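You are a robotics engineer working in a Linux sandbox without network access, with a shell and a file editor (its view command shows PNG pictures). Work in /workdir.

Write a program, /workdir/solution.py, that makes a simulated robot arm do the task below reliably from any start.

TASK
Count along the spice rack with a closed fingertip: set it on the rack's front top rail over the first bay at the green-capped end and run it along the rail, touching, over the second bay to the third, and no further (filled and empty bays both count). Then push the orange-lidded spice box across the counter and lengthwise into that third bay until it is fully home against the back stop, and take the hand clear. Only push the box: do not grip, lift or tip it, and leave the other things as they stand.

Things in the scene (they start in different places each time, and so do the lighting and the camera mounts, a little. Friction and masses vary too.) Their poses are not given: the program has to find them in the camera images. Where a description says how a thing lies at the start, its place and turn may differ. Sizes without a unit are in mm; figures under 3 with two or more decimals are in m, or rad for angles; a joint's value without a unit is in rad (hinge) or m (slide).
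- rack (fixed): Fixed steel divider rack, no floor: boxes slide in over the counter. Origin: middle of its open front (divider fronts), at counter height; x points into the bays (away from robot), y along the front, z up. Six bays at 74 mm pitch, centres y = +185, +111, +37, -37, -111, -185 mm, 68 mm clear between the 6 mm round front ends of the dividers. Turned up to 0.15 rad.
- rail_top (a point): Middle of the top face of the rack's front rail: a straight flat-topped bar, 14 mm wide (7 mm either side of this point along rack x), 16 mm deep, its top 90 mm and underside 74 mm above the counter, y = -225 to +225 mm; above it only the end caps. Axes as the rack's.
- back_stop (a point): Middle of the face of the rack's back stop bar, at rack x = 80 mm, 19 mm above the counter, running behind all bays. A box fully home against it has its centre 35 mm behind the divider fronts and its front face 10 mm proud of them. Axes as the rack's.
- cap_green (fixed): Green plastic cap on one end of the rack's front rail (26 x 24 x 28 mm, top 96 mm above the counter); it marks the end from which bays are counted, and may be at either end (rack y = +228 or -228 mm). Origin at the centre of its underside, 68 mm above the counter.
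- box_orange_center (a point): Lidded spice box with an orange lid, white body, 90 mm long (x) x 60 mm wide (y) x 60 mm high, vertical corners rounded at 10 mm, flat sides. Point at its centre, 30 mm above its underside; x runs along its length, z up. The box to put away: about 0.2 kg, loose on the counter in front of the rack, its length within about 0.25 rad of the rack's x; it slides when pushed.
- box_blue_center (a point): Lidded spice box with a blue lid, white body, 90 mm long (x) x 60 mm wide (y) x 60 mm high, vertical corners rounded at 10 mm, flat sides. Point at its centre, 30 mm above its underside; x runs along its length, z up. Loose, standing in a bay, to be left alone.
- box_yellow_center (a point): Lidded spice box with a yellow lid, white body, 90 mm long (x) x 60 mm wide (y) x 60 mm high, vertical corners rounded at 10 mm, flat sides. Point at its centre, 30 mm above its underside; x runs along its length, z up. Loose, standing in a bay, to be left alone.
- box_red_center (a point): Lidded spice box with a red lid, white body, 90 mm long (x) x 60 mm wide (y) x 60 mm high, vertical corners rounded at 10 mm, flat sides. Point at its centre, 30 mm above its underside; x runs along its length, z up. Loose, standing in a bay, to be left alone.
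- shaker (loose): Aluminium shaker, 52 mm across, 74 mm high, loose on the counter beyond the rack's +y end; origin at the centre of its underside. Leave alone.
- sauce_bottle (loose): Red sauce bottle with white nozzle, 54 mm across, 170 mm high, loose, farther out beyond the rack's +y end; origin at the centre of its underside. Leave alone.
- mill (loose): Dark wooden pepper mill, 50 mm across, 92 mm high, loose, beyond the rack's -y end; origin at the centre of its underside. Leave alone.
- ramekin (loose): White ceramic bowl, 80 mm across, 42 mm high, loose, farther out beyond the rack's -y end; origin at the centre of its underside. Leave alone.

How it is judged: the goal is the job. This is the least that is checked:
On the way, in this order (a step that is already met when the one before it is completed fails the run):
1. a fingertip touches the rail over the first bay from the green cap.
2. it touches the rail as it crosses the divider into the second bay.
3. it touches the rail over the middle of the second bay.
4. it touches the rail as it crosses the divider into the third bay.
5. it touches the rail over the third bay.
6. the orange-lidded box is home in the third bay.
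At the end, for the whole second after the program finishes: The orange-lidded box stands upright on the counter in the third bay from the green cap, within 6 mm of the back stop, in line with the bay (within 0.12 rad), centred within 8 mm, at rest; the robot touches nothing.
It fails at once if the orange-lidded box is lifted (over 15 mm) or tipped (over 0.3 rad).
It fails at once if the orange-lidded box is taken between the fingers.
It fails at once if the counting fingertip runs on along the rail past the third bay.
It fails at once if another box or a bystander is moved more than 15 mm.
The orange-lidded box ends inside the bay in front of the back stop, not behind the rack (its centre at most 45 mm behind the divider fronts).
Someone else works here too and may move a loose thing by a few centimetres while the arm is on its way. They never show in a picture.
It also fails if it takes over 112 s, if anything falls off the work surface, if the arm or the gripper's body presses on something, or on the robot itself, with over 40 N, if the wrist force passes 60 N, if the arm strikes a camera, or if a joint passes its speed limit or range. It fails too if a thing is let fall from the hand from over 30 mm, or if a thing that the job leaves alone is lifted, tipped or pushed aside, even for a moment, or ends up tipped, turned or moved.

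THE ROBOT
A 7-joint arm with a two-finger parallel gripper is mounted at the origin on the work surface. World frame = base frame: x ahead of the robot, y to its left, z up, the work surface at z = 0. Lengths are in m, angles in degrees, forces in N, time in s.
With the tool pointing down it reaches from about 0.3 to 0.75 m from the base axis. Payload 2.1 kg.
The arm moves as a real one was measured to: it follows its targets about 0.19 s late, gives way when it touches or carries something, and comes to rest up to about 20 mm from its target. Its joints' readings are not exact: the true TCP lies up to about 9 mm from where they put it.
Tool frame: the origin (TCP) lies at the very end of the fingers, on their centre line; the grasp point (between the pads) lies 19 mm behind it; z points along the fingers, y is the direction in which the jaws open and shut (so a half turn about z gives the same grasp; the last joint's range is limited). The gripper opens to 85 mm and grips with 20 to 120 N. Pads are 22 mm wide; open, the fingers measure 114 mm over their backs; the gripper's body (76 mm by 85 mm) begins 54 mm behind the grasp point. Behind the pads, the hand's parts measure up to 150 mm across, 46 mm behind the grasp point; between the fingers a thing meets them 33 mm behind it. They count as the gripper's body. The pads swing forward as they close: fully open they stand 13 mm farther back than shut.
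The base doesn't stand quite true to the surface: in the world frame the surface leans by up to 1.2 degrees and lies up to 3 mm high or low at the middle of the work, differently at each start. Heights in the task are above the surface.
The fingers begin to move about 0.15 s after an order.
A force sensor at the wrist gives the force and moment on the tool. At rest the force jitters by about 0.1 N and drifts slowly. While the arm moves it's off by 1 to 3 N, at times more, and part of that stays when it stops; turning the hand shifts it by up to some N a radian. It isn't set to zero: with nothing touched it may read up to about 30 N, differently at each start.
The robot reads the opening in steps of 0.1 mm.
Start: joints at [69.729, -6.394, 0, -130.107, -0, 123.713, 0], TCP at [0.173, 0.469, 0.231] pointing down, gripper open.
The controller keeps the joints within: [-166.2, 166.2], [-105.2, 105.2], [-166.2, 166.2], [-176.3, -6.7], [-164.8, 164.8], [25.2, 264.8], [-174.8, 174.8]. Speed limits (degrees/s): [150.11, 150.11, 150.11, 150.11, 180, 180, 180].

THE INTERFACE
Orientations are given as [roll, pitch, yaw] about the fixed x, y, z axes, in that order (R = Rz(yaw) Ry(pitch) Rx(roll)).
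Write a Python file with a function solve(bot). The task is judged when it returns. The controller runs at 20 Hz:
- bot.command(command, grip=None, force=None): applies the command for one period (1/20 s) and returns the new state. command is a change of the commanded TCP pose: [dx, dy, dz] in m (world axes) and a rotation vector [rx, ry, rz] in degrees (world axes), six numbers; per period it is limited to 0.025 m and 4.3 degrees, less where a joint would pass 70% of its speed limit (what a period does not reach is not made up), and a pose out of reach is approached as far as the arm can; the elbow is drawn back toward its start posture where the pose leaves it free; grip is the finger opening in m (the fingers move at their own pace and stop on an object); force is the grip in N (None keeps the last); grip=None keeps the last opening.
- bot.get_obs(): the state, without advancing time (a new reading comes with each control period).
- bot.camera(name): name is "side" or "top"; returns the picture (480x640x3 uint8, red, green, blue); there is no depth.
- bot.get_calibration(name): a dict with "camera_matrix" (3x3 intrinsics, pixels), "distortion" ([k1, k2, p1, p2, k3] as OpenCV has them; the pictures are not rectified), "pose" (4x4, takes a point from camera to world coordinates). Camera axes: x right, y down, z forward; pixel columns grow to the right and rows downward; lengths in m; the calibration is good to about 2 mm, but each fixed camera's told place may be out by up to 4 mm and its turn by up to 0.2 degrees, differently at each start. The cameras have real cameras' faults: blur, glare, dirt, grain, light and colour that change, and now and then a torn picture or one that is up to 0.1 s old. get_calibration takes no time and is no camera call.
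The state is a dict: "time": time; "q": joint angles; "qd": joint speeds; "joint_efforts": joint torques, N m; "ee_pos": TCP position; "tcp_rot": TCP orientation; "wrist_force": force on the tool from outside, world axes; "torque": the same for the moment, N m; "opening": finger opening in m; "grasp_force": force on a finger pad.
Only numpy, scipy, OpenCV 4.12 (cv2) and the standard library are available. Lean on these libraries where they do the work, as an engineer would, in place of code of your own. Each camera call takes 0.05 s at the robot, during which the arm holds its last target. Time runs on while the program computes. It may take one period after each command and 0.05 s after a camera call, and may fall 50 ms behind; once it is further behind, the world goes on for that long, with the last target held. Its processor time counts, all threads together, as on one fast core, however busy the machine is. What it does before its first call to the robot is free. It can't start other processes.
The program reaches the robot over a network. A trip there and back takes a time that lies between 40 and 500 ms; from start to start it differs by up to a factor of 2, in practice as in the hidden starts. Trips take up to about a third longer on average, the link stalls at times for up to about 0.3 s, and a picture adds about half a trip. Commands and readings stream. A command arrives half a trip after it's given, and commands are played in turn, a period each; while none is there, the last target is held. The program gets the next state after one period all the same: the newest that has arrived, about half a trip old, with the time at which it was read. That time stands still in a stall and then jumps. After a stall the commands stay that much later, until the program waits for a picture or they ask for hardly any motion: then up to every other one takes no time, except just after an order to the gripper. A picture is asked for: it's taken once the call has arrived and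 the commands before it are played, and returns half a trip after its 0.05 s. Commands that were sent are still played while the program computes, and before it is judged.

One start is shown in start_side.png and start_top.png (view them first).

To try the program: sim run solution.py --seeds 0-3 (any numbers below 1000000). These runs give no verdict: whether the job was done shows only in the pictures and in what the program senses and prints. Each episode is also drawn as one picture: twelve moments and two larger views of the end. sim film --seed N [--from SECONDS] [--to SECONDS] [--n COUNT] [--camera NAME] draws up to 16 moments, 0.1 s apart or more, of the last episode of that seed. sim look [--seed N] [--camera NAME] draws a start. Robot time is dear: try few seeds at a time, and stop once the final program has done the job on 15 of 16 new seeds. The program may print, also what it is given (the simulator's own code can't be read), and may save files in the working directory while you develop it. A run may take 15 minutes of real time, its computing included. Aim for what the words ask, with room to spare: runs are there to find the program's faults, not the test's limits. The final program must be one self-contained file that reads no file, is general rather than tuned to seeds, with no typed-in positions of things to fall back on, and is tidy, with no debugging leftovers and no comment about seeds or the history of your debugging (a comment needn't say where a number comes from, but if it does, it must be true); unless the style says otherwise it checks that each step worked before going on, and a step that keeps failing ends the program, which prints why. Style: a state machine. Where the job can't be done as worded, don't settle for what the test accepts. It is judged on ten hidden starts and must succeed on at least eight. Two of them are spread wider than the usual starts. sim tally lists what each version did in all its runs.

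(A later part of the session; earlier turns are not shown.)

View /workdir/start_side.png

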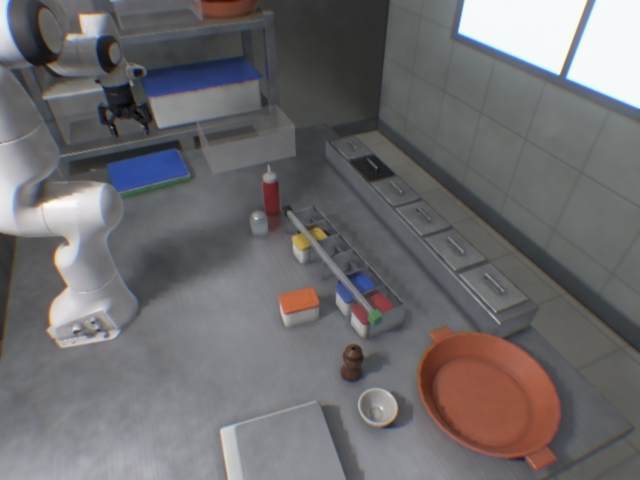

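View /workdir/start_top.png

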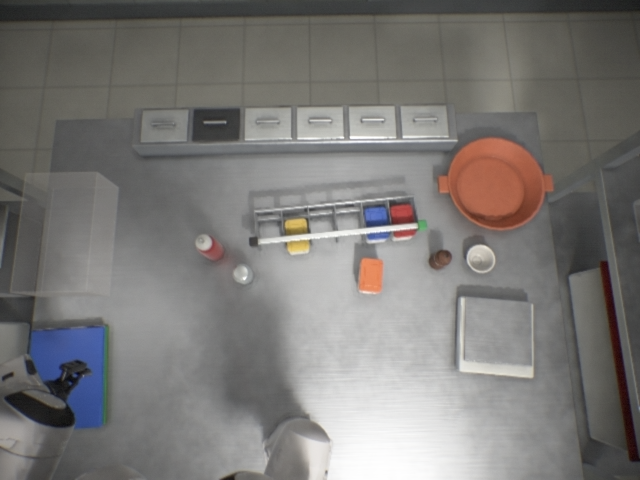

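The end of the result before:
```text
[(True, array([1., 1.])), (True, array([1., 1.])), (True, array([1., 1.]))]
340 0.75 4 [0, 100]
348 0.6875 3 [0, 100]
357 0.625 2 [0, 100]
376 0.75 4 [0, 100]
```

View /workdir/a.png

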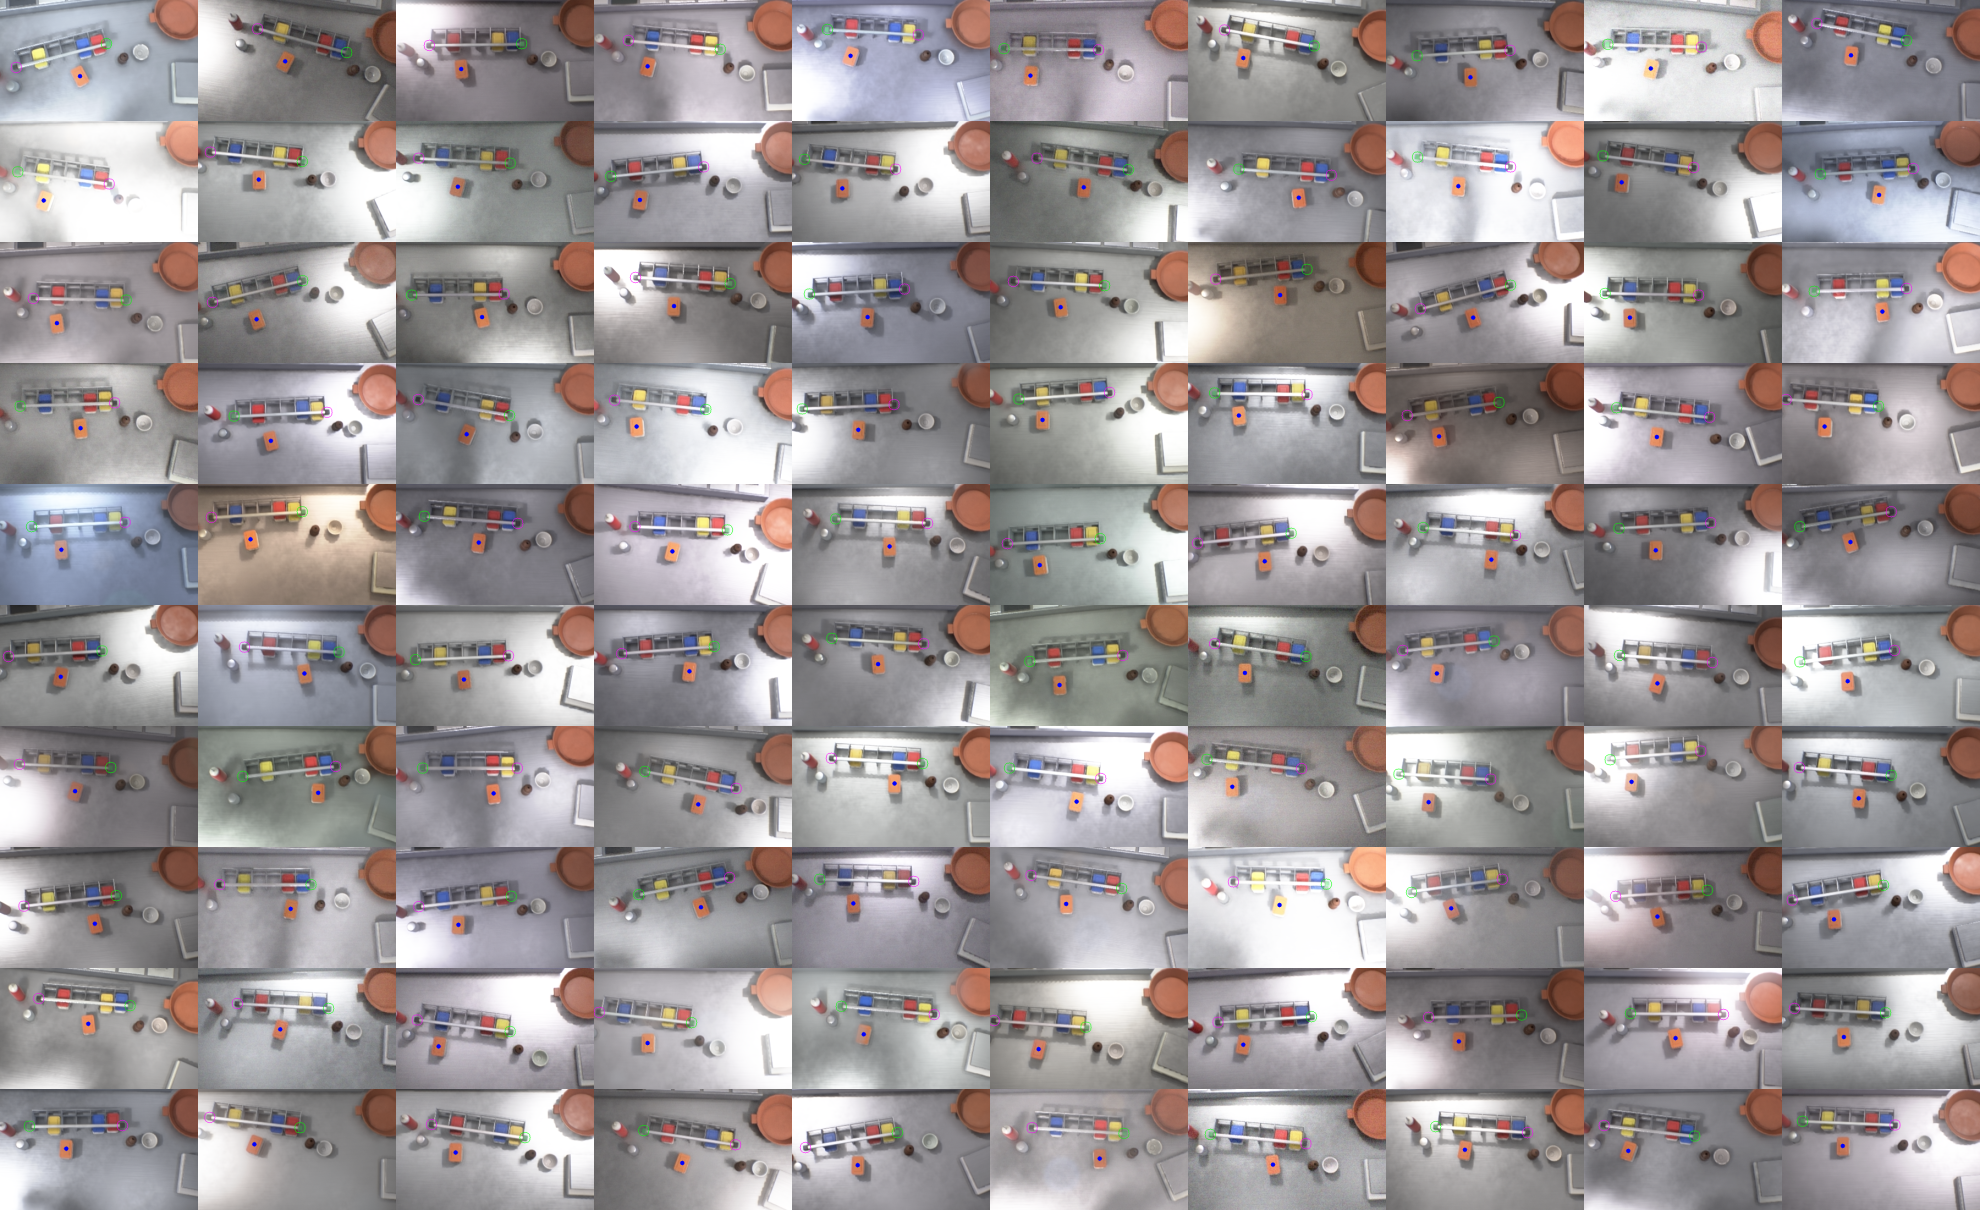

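```bash
cd /workdir; diff solution_v14.py solution.py; awk 'length>115' solution.py; sed -n '1,62p;/^class Job/,$p' solution.py
```

```text
164c164
<     def fit(self, parts, pose, hidden=None):
---
>     def fit(self, parts, pose, hidden=None, tolerance=1.0):
166c166,167
<         (image, outline).  Returns the pose and, per outline point, whether an edge is there."""
---
>         (image, outline).  Returns the pose and, per outline point, whether an edge lies within
>         tolerance pixels of it."""
197c198
<         return pose, usable & (np.abs(misses(pose)) < 1.0)
---
>         return pose, usable & (np.abs(misses(pose)) < tolerance)
218c219,220
<         pose, found = self.fit([(green, cap_outline(end)), (-grey, cap_outline(-end))], pose)
---
>         caps = [(green, cap_outline(end)), (-grey, cap_outline(-end))]
>         pose, found = self.fit(caps, pose, tolerance=1.8)  # glare makes a cap look smaller
"""Count along the spice rack with a closed fingertip, then push the orange box into bay three.

The cameras find the rack and the box.  Touches on the rail and its green cap, all over the first
bay, tie the arm's readings to the rack.  The box is pushed with the edge of the closed pads in
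short strokes with a look after each: on a long side to square it and line it up, then on its end.

    survey -> feel_rack -> count -> plan -> drive -> seat -> check
                                     ||                       ||
                                square, slide             straighten

Lengths are in m, angles in rad, forces in N.  Poses are (x, y, yaw).
"""
import contextlib
import itertools

import cv2
import numpy as np
from scipy.optimize import least_squares
from scipy.spatial.transform import Rotation

# The rack, in its own frame.
PITCH, FIRST_BAY_Y = 0.074, 0.185
RAIL_X, RAIL_HALF, RAIL_TOP = 0.007, 0.007, 0.090
CAP_Y, CAP_HALF, CAP_Z = 0.228, (0.013, 0.012), (0.068, 0.096)
HOME_X = 0.035

# The box.
BOX_HALF, BOX_CORNER, LID_Z = (0.045, 0.030), 0.010, (0.050, 0.060)

# The closed hand, in the tool frame.
PAD_HALF = (0.011, 0.007)
PAD_GIVE = 0.002  # by the readings, the pads go this far into what they push
HAND_PARTS = (  # blocks that cover it above the pads: x, y and z range
    ((-0.016, 0.016), (-0.045, 0.045), (-0.062, -0.040)),
    ((-0.020, 0.020), (-0.064, 0.064), (-0.110, -0.062)),
    ((-0.034, 0.034), (-0.036, 0.036), (-0.175, -0.100)),
    ((-0.042, 0.042), (-0.042, 0.042), (-0.340, -0.175)),
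)

# Moving.
PERIOD = 0.05
TURN_RATE = 0.85  # rad/s, on average over a move
FORCE_LIMIT = 30.0
DEADLINE = 107.0  # s; leaves time to take the hand clear
ATTEMPTS = 3
TRAVEL_Z, CLEAR_Z, HOVER_Z, PUSH_Z = 0.230, 0.125, 0.100, 0.027
TOUCH_FORCE, RAIL_FORCE, BLOCKED_FORCE = 3.0, 7.0, 6.0
RAIL_SPEED, PUSH_SPEED = 0.035, 0.035

# Pushing.
STAND_OFF, RUN_UP = 0.028, 0.012  # gap to the box on coming down, and at the last look before contact
FRICTION_RADIUS = 0.035  # about how far from its centre the counter's friction acts on the box
STEERING = 0.055  # sideways move of the fingertip per rad of unwanted turn
LANE_X = (-0.110, -0.098)  # where the box crosses the counter, clear of the other boxes
LAST_SIDE_X = -0.072  # nearer the rack than this there is no room for the hand beside the box
MOUTH_X = -0.052  # the box's centre just before its nose reaches the dividers


class Failure(Exception):
    """A step did not work."""


class Job:
    """The state machine.  Each state does its step, checks it, and returns the next state.

    Points are in the rack's frame.  A heading is the direction of a push: 0 into the bays,
    +-pi/2 along the rack.  Across a push, left is positive.
    """

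    def __init__(self, bot):
        self.arm = Arm(bot)
        self.cameras = {name: Camera(bot.get_calibration(name)) for name in ("top", "side")}
        self.rack = None  # its pose as the top camera has it
        self.origin = None  # its origin as the arm's readings have it
        self.end = None  # 1 or -1: the end with the green cap
        self.bay_y = None  # the third bay's centre line
        self.box = None  # its pose, with y taken from that line
        self.side_shift = None  # what makes the side camera agree with the top camera on the box
        self.heading = None  # of the push that the hand is set up for
        self.touching = False  # whether the fingertip has been brought up to the box
        self.balance = 0.0  # x, from the box's middle, at which a side push seems not to turn it
        self.straightenings = 0

    def run(self):
        try:
            self.run_states()
        except (Failure, OutOfTime) as reason:
            print(f"Giving up: {str(reason) or 'out of time'}.")
            self.arm.deadline = np.inf
            with contextlib.suppress(Failure):
                self.withdraw()
        else:
            x, y, yaw = self.box
            print(f"Done: the orange box is seen in the third bay, {1000 * (HOME_X - x):.1f} mm from the stop, "
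                  f"{1000 * y:.1f} mm off centre, {yaw:.3f} rad askew.")

    def run_states(self):
        state, failures = self.survey, {}
        while state:
            name = state.__name__
            print(f"{self.arm.time:5.1f} s  {name}")
            try:
                state = state()
            except Failure as failure:
                failures[name] = failures.get(name, 0) + 1
                if failures[name] >= ATTEMPTS:
                    raise Failure(f"{name} keeps failing: {failure}") from failure
                print(f"         {name} failed: {failure}")
                self.withdraw()
                if state not in (self.survey, self.feel_rack, self.count):
                    state = self.plan

    # ---- the hand in the rack's frame

    def in_world(self, vector):
        return np.r_[turned(vector[:2], self.rack[2]), vector[2]]

    def in_rack(self, vector):
        return np.r_[turned(vector[:2], -self.rack[2]), vector[2]]

    @property
    def tip(self):
        """Where the readings put the fingertip."""
        return self.in_rack(self.arm.measured[0] - self.origin)

    @property
    def aim(self):
        """Where the fingertip has been sent."""
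        return self.in_rack(self.arm.position - self.origin)

    def go(self, point, heading=None, lean=0.0, speed=0.15, stop=None):
        """Move the fingertip; given a heading, the pads' edge faces that way and the hand leans back."""
        rotation = self.arm.rotation
        if heading is not None:
            rotation = Rotation.from_euler("ZYX", (self.rack[2] + heading, -lean, np.pi))
        return self.arm.move(self.origin + self.in_world(point), rotation, speed, stop)

    def settle(self):
        self.arm.rest()
        self.arm.sync()
        self.arm.tare()

    def touch(self, direction, travel, speed, force=TOUCH_FORCE):
        """Creep in a direction until something resists; False if nothing does."""
        direction = self.in_world(direction)
        return self.arm.press(direction, travel, speed, lambda f: -f @ direction > force)

    def register(self, axis, value):
        """Correct the origin: the fingertip is known to be at this value along this axis."""
        error = self.tip[axis] - value
        if abs(error) > 0.025:
            raise Failure("the fingertip met something far from where the rail should be")
        self.origin += self.in_world(np.eye(3)[axis] * error)

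    def back_off(self, distance):
        self.go(self.aim - np.r_[turned((distance, 0), self.heading), 0], speed=0.08)
        self.touching = False

    def withdraw(self):
        """Take the fingertip off whatever it is pushing, and rise."""
        if self.origin is None:
            return
        if self.heading is not None:
            self.go(self.tip, speed=0.08)
            self.back_off(0.025)
            self.heading = None
        self.go(np.r_[self.aim[:2], max(self.aim[2], CLEAR_Z)])
        self.settle()

    # ---- looking

    def see_box(self, name, expected):
        """The box in one new picture, or None."""
        picture = self.arm.picture(name)
        shift = self.side_shift if name == "side" and self.side_shift is not None else np.zeros(3)
        shift = shift - (0, self.bay_y, 0)
        guess = expected - shift
        guess = np.r_[placed(guess[:2], self.rack), self.rack[2] + guess[2]]
        position, rotation = self.arm.measured
        hand = (position - self.origin + np.r_[self.rack[:2], 0], rotation)
        pose = self.cameras[name].find_box(picture, self.rack, guess, hand)
        return None if pose is None else relative(pose, self.rack) + shift

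    def look(self, expected):
        """Update the box's pose and return the camera that saw it.  A surprise must be seen twice.
        From above the arm hides the box in a forward push; if it does so in a side push, it backs off."""
        first, second = ("side", "top") if self.heading == 0 else ("top", "side")
        if self.side_shift is None:
            first = second = "top"
        sightings = [expected]
        for attempt, name in enumerate((first, first, second, first, first)):
            if attempt == 3 and self.heading is not None:
                self.back_off(0.040 if self.heading > 0 else 0.015)
            if attempt in (0, 3):
                for _ in range(5):
                    self.arm.step()
            box = self.see_box(name, expected)
            if box is None:
                continue
            if any(alike(box, other, 0.007, 0.08) for other in sightings):
                self.box = box
                return name
            sightings.append(box)
        raise Failure("cannot see the orange box")

    def still_there(self):
        """Look again at a box that has not been pushed; False if it has been moved."""
        known = self.box
        name = self.look(known)
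        if not alike(self.box, known, 0.010, 0.12):
            return False
        if name == "side":
            correction = (known - self.box) * (0.6, 0.6, 0.3)
            self.side_shift = self.side_shift + correction
            self.box = self.box + correction
        return True

    # ---- states: counting

    def survey(self):
        """Find the rack and the box while the arm is out of the way."""
        self.arm.step()
        top, sightings = self.cameras["top"], []
        for _ in range(5):
            picture = self.arm.picture("top")
            sighting = top.find_rack(picture)
            if sighting is None:
                continue
            rack, end = sighting
            earlier = [pose for pose, e in sightings if e == end and alike(pose, rack, 0.004, 0.012)]
            sightings.append(sighting)
            box = top.find_box(picture, rack) if earlier else None
            if box is not None:
                break
        else:
            raise Failure("cannot see the rack's two caps and the orange box")
        self.rack, self.end = np.mean(earlier + [rack], axis=0), end
        self.origin = np.r_[self.rack[:2], 0.0]
        self.bay_y = end * (FIRST_BAY_Y - 2 * PITCH)
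        self.box = relative(box, self.rack) - (0, self.bay_y, 0)
        for _ in range(3):
            box = self.see_box("side", self.box)
            if box is not None and alike(box, self.box, 0.022, 0.10):
                self.side_shift = self.box - box
                break
        self.go((RAIL_X, end * FIRST_BAY_Y, TRAVEL_Z), heading=0.0, speed=0.22)
        return self.feel_rack

    def feel_rack(self):
        """Touch the rail's top and front over the first bay, to learn the arm's z and x."""
        y = self.end * FIRST_BAY_Y
        for shift in (0.0, 0.025, -0.025):
            self.go((RAIL_X + shift, y, RAIL_TOP + 0.030), heading=0.0)
            self.settle()
            self.go((RAIL_X + shift, y, RAIL_TOP + 0.018), heading=0.0)
            if self.touch((0, 0, -1), 0.040, 0.014) and self.tip[2] > RAIL_TOP - 0.019:
                break
            self.go((RAIL_X + shift, y, RAIL_TOP + 0.030))
        else:
            raise Failure("did not feel the top of the rail")
        self.origin += self.in_world((shift, 0, 0))
        self.register(2, RAIL_TOP)

        front = RAIL_X - RAIL_HALF - PAD_HALF[0]
        self.go((RAIL_X, y, RAIL_TOP + 0.014))
        self.go((front - 0.026, y, RAIL_TOP + 0.014), speed=0.08)
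        self.go((front - 0.026, y, RAIL_TOP - 0.012), speed=0.08)
        self.settle()
        self.go((front - 0.020, y, RAIL_TOP - 0.011), heading=0.0)
        if not self.touch((1, 0, 0), 0.052, 0.018):
            raise Failure("did not feel the front of the rail")
        self.register(0, front)
        self.go((front - 0.018, y, self.aim[2]), speed=0.08)
        self.go((front - 0.018, y, RAIL_TOP + 0.020), speed=0.08)
        return self.count

    def count(self):
        """Set the fingertip on the rail over the first bay and run it along to the third."""
        y = self.end * FIRST_BAY_Y
        self.go((RAIL_X, y, RAIL_TOP + 0.014), heading=0.0, speed=0.08)
        self.settle()
        self.go((RAIL_X, y, RAIL_TOP + 0.005), heading=0.0)
        if not self.touch((0, 0, -1), 0.025, 0.012) or abs(self.tip[2] - RAIL_TOP) > 0.004:
            raise Failure("the fingertip is not on the rail")

        # The cap marks where the count starts and gives the arm its y; it resists more than friction can.
        outward = self.in_world((0, self.end, 0))
        if not self.arm.press(outward, 0.080, 0.022, lambda f: -f @ outward > 3.5 + 1.15 * max(f[2], 0)):
            raise Failure("did not feel the green cap")
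        self.register(1, self.end * (CAP_Y - CAP_HALF[1] - PAD_HALF[1] + PAD_GIVE))

        lightest = self.run_along_rail()
        x, y, _ = self.tip
        if lightest < 1.0 or abs(y - self.bay_y) > 0.020 or abs(x - RAIL_X) > RAIL_HALF:
            raise Failure("the fingertip did not stay on the rail as far as the third bay")
        print(f"         counted to {1000 * abs(y - self.bay_y):.0f} mm from the third bay's middle, "
              f"pressing with at least {lightest:.1f} N")
        self.register(2, RAIL_TOP)
        self.go((RAIL_X, y, RAIL_TOP + 0.004), speed=0.08)
        self.go((RAIL_X, y, CLEAR_Z), speed=0.10)
        return self.plan

    def run_along_rail(self):
        """Slide to the third bay along the rail's middle, pressing lightly; returns the least
        force met once the first bay's middle is passed."""
        lightest = np.inf
        coasting = RAIL_SPEED * (self.arm.trip + 0.35)
        while (self.end * (self.tip[1] - self.bay_y) > coasting
               and self.end * (self.aim[1] - self.bay_y) > -0.026):
            velocity = (0.6 * (RAIL_X - self.tip[0]), -self.end * RAIL_SPEED,
                        0.0005 * np.clip(self.arm.force[2] - RAIL_FORCE, -8, 8))
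            self.arm.step(self.arm.position + PERIOD * self.in_world(velocity))
            if self.end * self.tip[1] < FIRST_BAY_Y:
                lightest = min(lightest, self.arm.force[2])
        self.arm.rest()
        return min(lightest, self.arm.force[2])

    # ---- strokes

    def lean(self, heading, point):
        """How far the hand leans away from the box.  In a side push, enough for the top camera to
        see past the arm, but less near the things beyond the rack's ends.  In a forward push, only
        so far that joint 6 stays about ten degrees short of its singularity."""
        if heading > 0:
            return np.radians(np.interp(point[1], (-0.17, -0.09), (22, 36)))
        if heading < 0:
            return np.radians(np.interp(point[1], (0.10, 0.18), (28, 12)))
        radius = np.linalg.norm((self.origin + self.in_world(point))[:2])
        return np.radians(np.interp(radius, (0.30, 0.56), (1.0, 11.5)))

    def push_to(self, point, speed, stop=None):
        return self.go(point, self.heading, self.lean(self.heading, point), speed, stop)

    def beside_box(self, heading, offset, gap):
        """The fingertip's place for a push at an offset from the middle of the box's face."""
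        yaw = self.box[2]
        face = turned((-BOX_HALF[1 if heading else 0], offset), yaw + heading)
        face = np.r_[self.box[:2] + (0, self.bay_y) + face, PUSH_Z]
        gap += PAD_HALF[0] * np.cos(self.lean(heading, face)) + PAD_HALF[1] * abs(yaw) - PAD_GIVE
        return face - np.r_[turned((gap, 0), heading), 0]

    def contact(self):
        """The fingertip's offset along the face it pushes, and its gap from that face."""
        along, across = turned((self.tip - self.beside_box(self.heading, 0.0, 0.0))[:2], -self.heading)
        return across, -along - across * np.tan(self.box[2])

    def come_down(self, heading, offset):
        """Bring the fingertip close to the face to be pushed; False if the box has been moved."""
        start = self.beside_box(heading, offset, STAND_OFF)
        is_down = self.aim[2] < LID_Z[1] + 0.015
        if is_down:
            self.back_off(max(STAND_OFF - 0.006 - self.contact()[1], 0.0))
        if is_down and heading == self.heading:
            self.push_to(start, 0.08)
        else:
            if is_down:
                self.go(np.r_[self.aim[:2], HOVER_Z])
            self.heading = heading
            self.push_to(np.r_[start[:2], HOVER_Z], 0.15)
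            if not self.still_there():
                return False
            if np.linalg.norm(self.tip - self.aim) > 0.015:
                self.settle()
            self.arm.tare()
            if self.push_to(start, 0.06, stop=lambda: self.arm.force[2] > BLOCKED_FORCE):
                self.heading = None  # so that the hand leaves straight up
                raise Failure("met something on the way down")
        self.touching = False
        self.push_to(self.beside_box(heading, offset, RUN_UP), PUSH_SPEED)
        if not self.still_there():
            return False
        self.arm.sync()
        self.arm.tare()
        if abs(self.contact()[0] - offset) > 0.003 or abs(self.tip[2] - PUSH_Z) > 0.007:
            self.push_to(self.beside_box(heading, offset, 0.6 * RUN_UP), PUSH_SPEED)
            self.settle()
        if abs(self.tip[2] - PUSH_Z) > 0.012:
            raise Failure("the fingertip did not get down beside the box")
        return True

    def stroke(self, offset, along, across, turn=0.0):
        """Close in on the face at the offset if need be, move the fingertip on by (along, across),
        and look.  turn is how far this is meant to turn the box."""
        if not self.touching:
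            self.push_to(self.beside_box(self.heading, offset, 0.0), 0.025)
            self.touching = True
        self.push_to(np.r_[self.aim[:2] + turned((along, across), self.heading), PUSH_Z], PUSH_SPEED)
        travel = turned((along - abs(turn * offset), across + turn * BOX_HALF[1]), self.heading)
        before = self.box
        self.look(before + np.r_[travel, turn])
        if np.linalg.norm(self.arm.force[:2]) > BLOCKED_FORCE:
            raise Failure("the box is blocked")
        self.arm.sync()

        # A box that has just been pushed sideways lies against the fingertip, which refines the arm's y.
        gap = self.contact()[1]
        if self.heading and self.touching and abs(self.box[1] - before[1]) > 0.002 and abs(gap) < 0.010:
            self.origin -= self.in_world((0, 0.6 * np.sign(self.heading) * gap, 0))

    def steer(self, along):
        """The sideways move that takes the box's unwanted turn out in a stroke of this length."""
        return np.clip(STEERING * dead_zone(self.box[2], 0.025), -0.35 * along, 0.35 * along)

    def slipped(self, offset):
        """Whether the fingertip is no longer at its place on the face."""
        across, gap = self.contact()
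        return abs(across - offset) > 0.013 or (self.touching and abs(gap) > 0.012)

    # ---- states: pushing

    def plan(self):
        """Choose the next push from where the box stands."""
        x, y, yaw = self.box
        if x > 0:
            return self.check
        if x > LAST_SIDE_X:
            if abs(y) > 0.020:
                raise Failure("the box is too near the rack to be pushed across")
            return self.drive
        if abs(yaw) > 0.07:
            return self.square
        return self.slide if abs(y) > 0.005 else self.drive

    def square(self):
        """Turn the box into line with the bays by pushing near one end of a long side."""
        x, y, yaw = self.box
        sense = np.sign(yaw)
        offset = sense * 0.022
        if x > -0.092:  # only the end away from the rack can be reached
            heading = sense * np.pi / 2
        elif self.heading and abs(y) < 0.003:
            heading = self.heading
        else:
            heading = -np.copysign(np.pi / 2, y)
        if not self.come_down(heading, offset):
            return self.plan
        for _ in range(6):
            yaw = self.box[2]
            if sense * yaw < 0.035 or self.slipped(offset):
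                return self.plan
            lever = abs(offset) + PAD_HALF[1] - BOX_HALF[1] * abs(yaw) / 2
            turn = 0.85 * np.clip(yaw, -0.3, 0.3)
            self.stroke(offset, abs(turn) * (FRICTION_RADIUS ** 2 / lever + lever), BOX_HALF[1] * turn, -turn)
        raise Failure("the box does not turn")

    def slide(self):
        """Push the box sideways on to the third bay's centre line."""
        sense = -np.sign(self.box[1])
        lane = np.clip(0.385 - self.rack[0], *LANE_X)  # keeps the forward push within the arm's reach
        slope = np.clip(sense * (self.box[0] - lane) / abs(self.box[1]), -0.15, 0.15)
        offset = -BOX_HALF[1] * slope - sense * self.balance
        if not self.come_down(sense * np.pi / 2, offset):
            return self.plan
        for _ in range(14):
            left, yaw = -sense * self.box[1], self.box[2]
            if left < 0.0015 or abs(yaw) > 0.15 or self.slipped(offset):
                return self.plan
            margin = 0.003 if left > 0.015 or not self.touching else 0.0
            along = np.clip(left - margin, 0.0, 0.035 if self.touching else 0.025)
            self.stroke(offset, along, slope * along + self.steer(along))
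            if abs(self.box[2]) > max(abs(yaw), 0.06):  # turning away in spite of the steering
                self.balance = np.clip(self.balance - sense * np.sign(self.box[2]) * 0.002, -0.006, 0.006)
        raise Failure("the box does not get to the bay's centre line")

    def drive(self):
        """Push the box lengthwise up to the mouth of the bay."""
        def slope_to_mouth():
            return -dead_zone(self.box[1], 0.001) / max(MOUTH_X - self.box[0], 0.025)

        slope = np.clip(slope_to_mouth(), -0.22, 0.22)
        offset = -BOX_HALF[0] * slope
        if not self.come_down(0.0, offset):
            return self.plan
        for done in range(12):
            x, y, yaw = self.box
            if (x < LAST_SIDE_X and (abs(y) > 0.007 or abs(yaw) > 0.14)) or self.slipped(offset):
                return self.plan
            if done and x > MOUTH_X - 0.006:
                return self.seat
            along = np.clip(MOUTH_X - x, 0.010, 0.022)
            across = np.clip(slope_to_mouth(), slope - 0.06, slope + 0.06) * along
            self.stroke(offset, along, across + self.steer(along))
        raise Failure("the box does not get to the bay")

    def seat(self):
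        """Push the box down the bay until the back stop is felt."""
        forward = self.in_world((1, 0, 0))
        home = HOME_X - BOX_HALF[0] - PAD_HALF[0] + PAD_GIVE
        y = self.tip[1]
        for x in np.linspace(min(self.aim[0], home - 0.008), home - 0.008, 3)[1:]:
            blocked = self.push_to((x, y, PUSH_Z), 0.028, stop=lambda: -self.arm.force @ forward > BLOCKED_FORCE)
            self.arm.rest()
            if blocked or -self.arm.force @ forward > TOUCH_FORCE:
                break
            self.arm.sync()
        felt = self.touch((1, 0, 0), 0.035, 0.012, force=4.5)
        short = home - self.tip[0]
        self.box = np.array((HOME_X - short, self.box[1], 0.0))
        if not felt:
            raise Failure("did not feel the back stop")
        if short > 0.008:
            raise Failure(f"the box stuck {1000 * short:.0f} mm short of the back stop")
        return self.check

    def check(self):
        """Take the hand clear and see that the box is home and square."""
        if self.heading is not None:
            self.go(self.tip + (-0.025, 0, 0.004), speed=0.08)
            self.heading = None
        clear = np.clip(0.36 - self.rack[0], -0.190, -0.140)  # as far back as the elbow folds
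        self.go((clear, self.bay_y, 0.150), heading=0.0, lean=np.radians(10))
        self.look(self.box)
        x, y, yaw = self.box
        home = x > HOME_X - 0.004 and abs(y) < 0.0075
        if self.straightenings < 2 and self.arm.time < DEADLINE - 16 and not (home and abs(yaw) < 0.06):
            return self.straighten if x > 0 else self.plan
        if not home or abs(yaw) > 0.11:
            raise Failure("the box is not square against the back stop")
        return None

    def straighten(self):
        """Press a box that is in its bay against the back stop, and swing its tail into line."""
        self.straightenings += 1
        self.heading = 0.0
        start = self.beside_box(0.0, 0.0, STAND_OFF)
        self.push_to(np.r_[start[:2], HOVER_Z], 0.15)
        self.push_to(start, 0.08)
        self.push_to(self.beside_box(0.0, 0.0, RUN_UP), PUSH_SPEED)
        self.settle()
        self.push_to(self.beside_box(0.0, 0.0, 0.002), PUSH_SPEED)
        if not self.touch((1, 0, 0), 0.060, 0.014, force=4.5):
            raise Failure("did not feel the back stop")
        y = self.tip[1] + np.clip(1.8 * BOX_HALF[0] * self.box[2], -0.010, 0.010)
        for _ in range(3):
            self.go(self.aim + (0, y - self.tip[1], 0), speed=0.02)
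            self.arm.rest()
            if abs(y - self.tip[1]) < 0.0015:
                break
        self.box = np.array((HOME_X, 0.0, 0.0))
        return self.check


def solve(bot):
    Job(bot).run()
```

```bash
cd /workdir; cat > rs.sh <<'E'
for s in "$@"; do sim run solution.py --seeds $s | grep -v "plan$\|printed\|drawn\|^1 run" | sed 's/peaks (.*): //; s/, [0-9.]* s of it.*//; s/ \+/ /g; s/the orange box is seen in the third bay, //; s/from the third bay.s middle, pressing with at least//' | tr '\n' '|'; echo; done
E
sh rs.sh 357 348 356 340
```

```text
seed 357: ran (82.73 s| {'wrist_N': 20.02, 'joint_speed': 0.6}| 0.0 s survey| 5.5 s feel_rack| 16.4 s count| counted to 6 mm  5.3 N| 32.6 s square| 41.2 s slide| 52.8 s drive| 63.9 s drive| 68.5 s drive| 72.8 s seat| 78.5 s check| Done: -1.2 mm from the stop, -1.4 mm off centre, 0.004 rad askew.|
seed 348: ran (81.95 s| {'wrist_N': 18.26, 'joint_speed': 0.6}| 0.0 s survey| 3.5 s feel_rack| 13.9 s count| counted to 3 mm  6.2 N| 29.0 s square| 37.4 s slide| 46.4 s square| 50.8 s slide| 61.7 s drive| 71.7 s seat| 78.0 s check| Done: -2.6 mm from the stop, 0.7 mm off centre, -0.015 rad askew.|
seed 356: ran (70.49 s| {'wrist_N': 19.4, 'joint_speed': 0.6}| 0.0 s survey| 5.8 s feel_rack| 17.1 s count| counted to 2 mm  6.4 N| 34.0 s square| 42.5 s slide| 48.8 s drive| 59.4 s seat| 66.2 s check| Done: -4.7 mm from the stop, -2.4 mm off centre, 0.012 rad askew.|
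seed 340: ran (70.53 s| {'wrist_N': 18.89, 'joint_speed': 0.58}| 0.0 s survey| 5.0 s feel_rack| 16.0 s count| counted to 1 mm  6.7 N| 32.5 s square| 41.2 s slide| 47.0 s drive| 59.1 s seat| 66.3 s check| Done: -0.7 mm from the stop, -0.0 mm off centre, 0.007 rad askew.|
```

```bash
cd /workdir; sh rs.sh 376 400 401 402
```

```text
seed 376: ran (75.76 s| {'wrist_N': 22.65, 'joint_speed': 0.64}| 0.0 s survey| 4.1 s feel_rack| 14.4 s count| counted to 0 mm  5.7 N| 30.1 s square| 40.0 s slide| 49.7 s square| 53.3 s drive| 65.7 s seat| 71.7 s check| Done: 2.1 mm from the stop, 3.8 mm off centre, -0.025 rad askew.|
seed 400: ran (55.88 s| {'wrist_N': 18.45, 'joint_speed': 0.54}| 0.0 s survey| 3.1 s feel_rack| 12.9 s count| counted to 1 mm  5.1 N| 27.6 s slide| 35.1 s drive| 46.2 s seat| 52.1 s check| Done: -0.7 mm from the stop, 0.6 mm off centre, 0.001 rad askew.|
seed 401: ran (62.29 s| {'wrist_N': 17.26, 'joint_speed': 0.55}| 0.0 s survey| 3.2 s feel_rack| 12.6 s count| counted to 0 mm  5.7 N| 26.7 s square| 34.2 s slide| 41.0 s drive| 52.3 s seat| 58.4 s check| Done: 0.3 mm from the stop, -0.8 mm off centre, 0.000 rad askew.|
seed 402: ran (71.06 s| {'wrist_N': 16.45, 'joint_speed': 0.62}| 0.0 s survey| 4.5 s feel_rack| 14.5 s count| counted to 3 mm  4.2 N| 29.5 s square| 39.6 s slide| 50.3 s drive| 61.0 s seat| 67.1 s check| Done: -2.1 mm from the stop, -0.1 mm off centre, -0.006 rad askew.|
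```

```bash
cd /workdir; sh rs.sh 403 404 405 406
```

```text
seed 403: ran (70.82 s| {'wrist_N': 20.5, 'joint_speed': 0.53}| 0.0 s survey| 4.1 s feel_rack| 15.6 s count| counted to 6 mm  6.5 N| 32.1 s square| 39.3 s slide| 48.0 s drive| 59.8 s seat| 66.4 s check| Done: 1.0 mm from the stop, -2.5 mm off centre, 0.002 rad askew.|
seed 404: ran (79.53 s| {'wrist_N': 19.7, 'joint_speed': 0.61}| 0.0 s survey| 3.7 s feel_rack| 14.0 s count| counted to 3 mm  5.7 N| 28.8 s square| 38.4 s slide| 45.4 s square| 49.8 s slide| 58.7 s drive| 69.6 s seat| 75.7 s check| Done: -1.5 mm from the stop, -1.1 mm off centre, 0.009 rad askew.|
seed 405: ran (68.53 s| {'wrist_N': 16.98, 'joint_speed': 0.53}| 0.0 s survey| 4.9 s feel_rack| 15.3 s count| counted to 3 mm  5.7 N| 30.3 s square| 38.6 s slide| 44.0 s drive| 57.3 s seat| 64.0 s check| Done: -0.5 mm from the stop, 4.5 mm off centre, 0.002 rad askew.|
seed 406: ran (67.39 s| {'wrist_N': 21.81, 'joint_speed': 0.54}| 0.0 s survey| 3.4 s feel_rack| 13.9 s count| counted to 2 mm  5.3 N| 29.7 s square| 37.8 s slide| 45.1 s drive| 57.2 s seat| 63.5 s check| Done: 1.1 mm from the stop, 1.6 mm off centre, -0.018 rad askew.|
```

```bash
cd /workdir; sh rs.sh 407 408 409 410; sim tally | tail -2; python3 - <<'E'
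import cv2,glob,numpy as np
ims=[]
for s in [357,348,356,340,376]+list(range(400,411)):
    im=cv2.imread(glob.glob('/workdir/pics/film_*_%d.png'%s)[0])[675:,:600][130:300,120:420]
    im=cv2.resize(im,None,fx=1.6,fy=1.6,interpolation=cv2.INTER_CUBIC); cv2.putText(im,str(s),(5,20),0,.7,(0,255,255),2); ims.append(im)
cv2.imwrite('/workdir/a.png',np.vstack([np.hstack(ims[i:i+4]) for i in range(0,16,4)]))
E
```

View /workdir/a.png

```text
seed 407: ran (67.0 s| {'wrist_N': 17.16, 'joint_speed': 0.58}| 0.0 s survey| 3.6 s feel_rack| 14.6 s count| counted to 2 mm  6.4 N| 29.3 s square| 37.2 s slide| 46.0 s drive| 56.9 s seat| 63.1 s check| Done: 0.4 mm from the stop, 2.4 mm off centre, -0.006 rad askew.|
seed 408: ran (66.8 s| {'wrist_N': 17.44, 'joint_speed': 0.57}| 0.0 s survey| 5.0 s feel_rack| 15.3 s count| counted to 2 mm  5.9 N| 30.3 s square| 38.2 s slide| 45.6 s drive| 56.9 s seat| 63.0 s check| Done: -0.5 mm from the stop, -0.9 mm off centre, 0.006 rad askew.|
seed 409: ran (60.87 s| {'wrist_N': 16.71, 'joint_speed': 0.57}| 0.0 s survey| 4.4 s feel_rack| 14.8 s count| counted to 4 mm  6.1 N| 30.1 s slide| 39.8 s drive| 50.6 s seat| 56.9 s check| Done: -1.7 mm from the stop, 0.5 mm off centre, -0.002 rad askew.|
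seed 410: ran (65.57 s| {'wrist_N': 18.1, 'joint_speed': 0.63}| 0.0 s survey| 3.4 s feel_rack| 13.3 s count| counted to 0 mm  5.6 N| 27.4 s square| 34.7 s slide| 44.9 s drive| 55.8 s seat| 61.7 s check| Done: -0.8 mm from the stop, 1.9 mm off centre, -0.003 rad askew.|
version 15, grab2.py: 1 runs, on seeds 215; peak wrist force 0 N, highest fall 0 mm, largest shift of a thing to be left alone 0 mm
version 16, solution.py as it stands: 16 runs, on seeds 340,348,356-357,376,400-410; peak wrist force 23 N, highest fall 0 mm, largest shift of a thing to be left alone 0 mm
```

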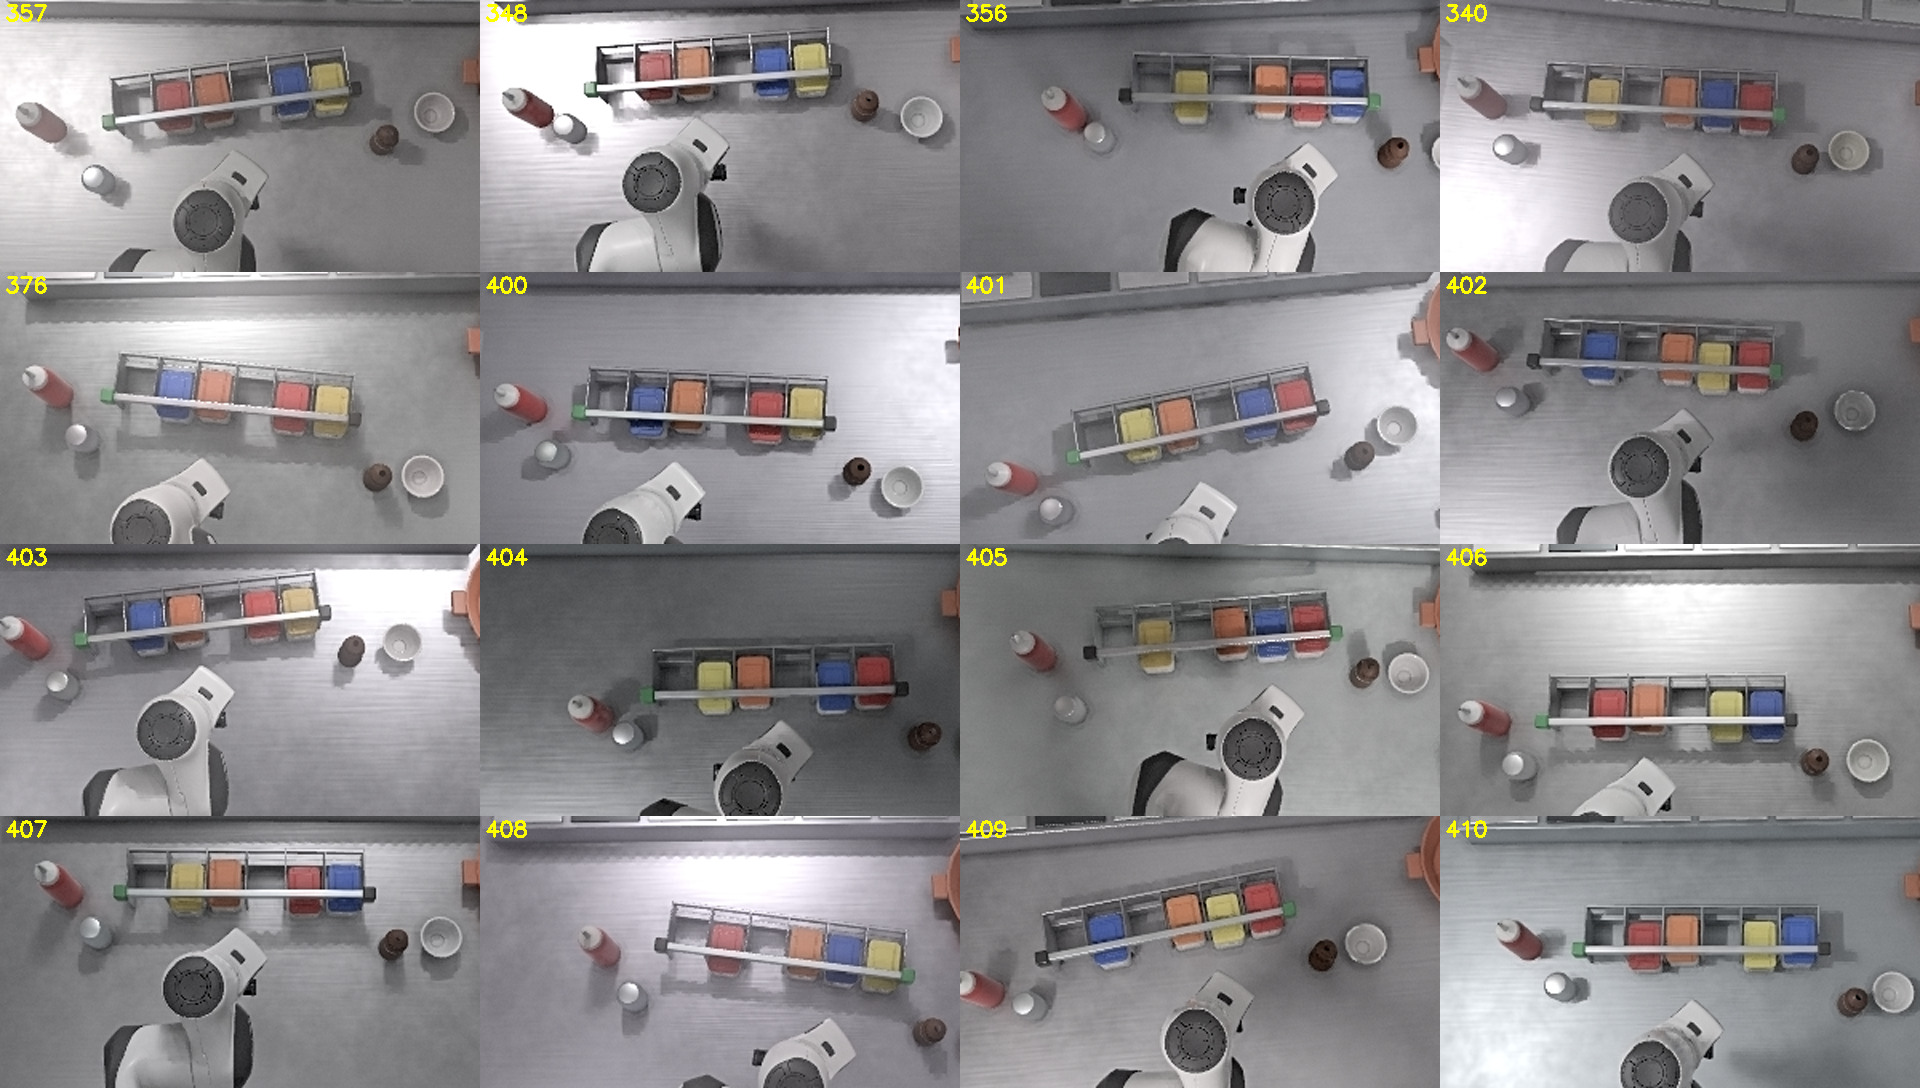

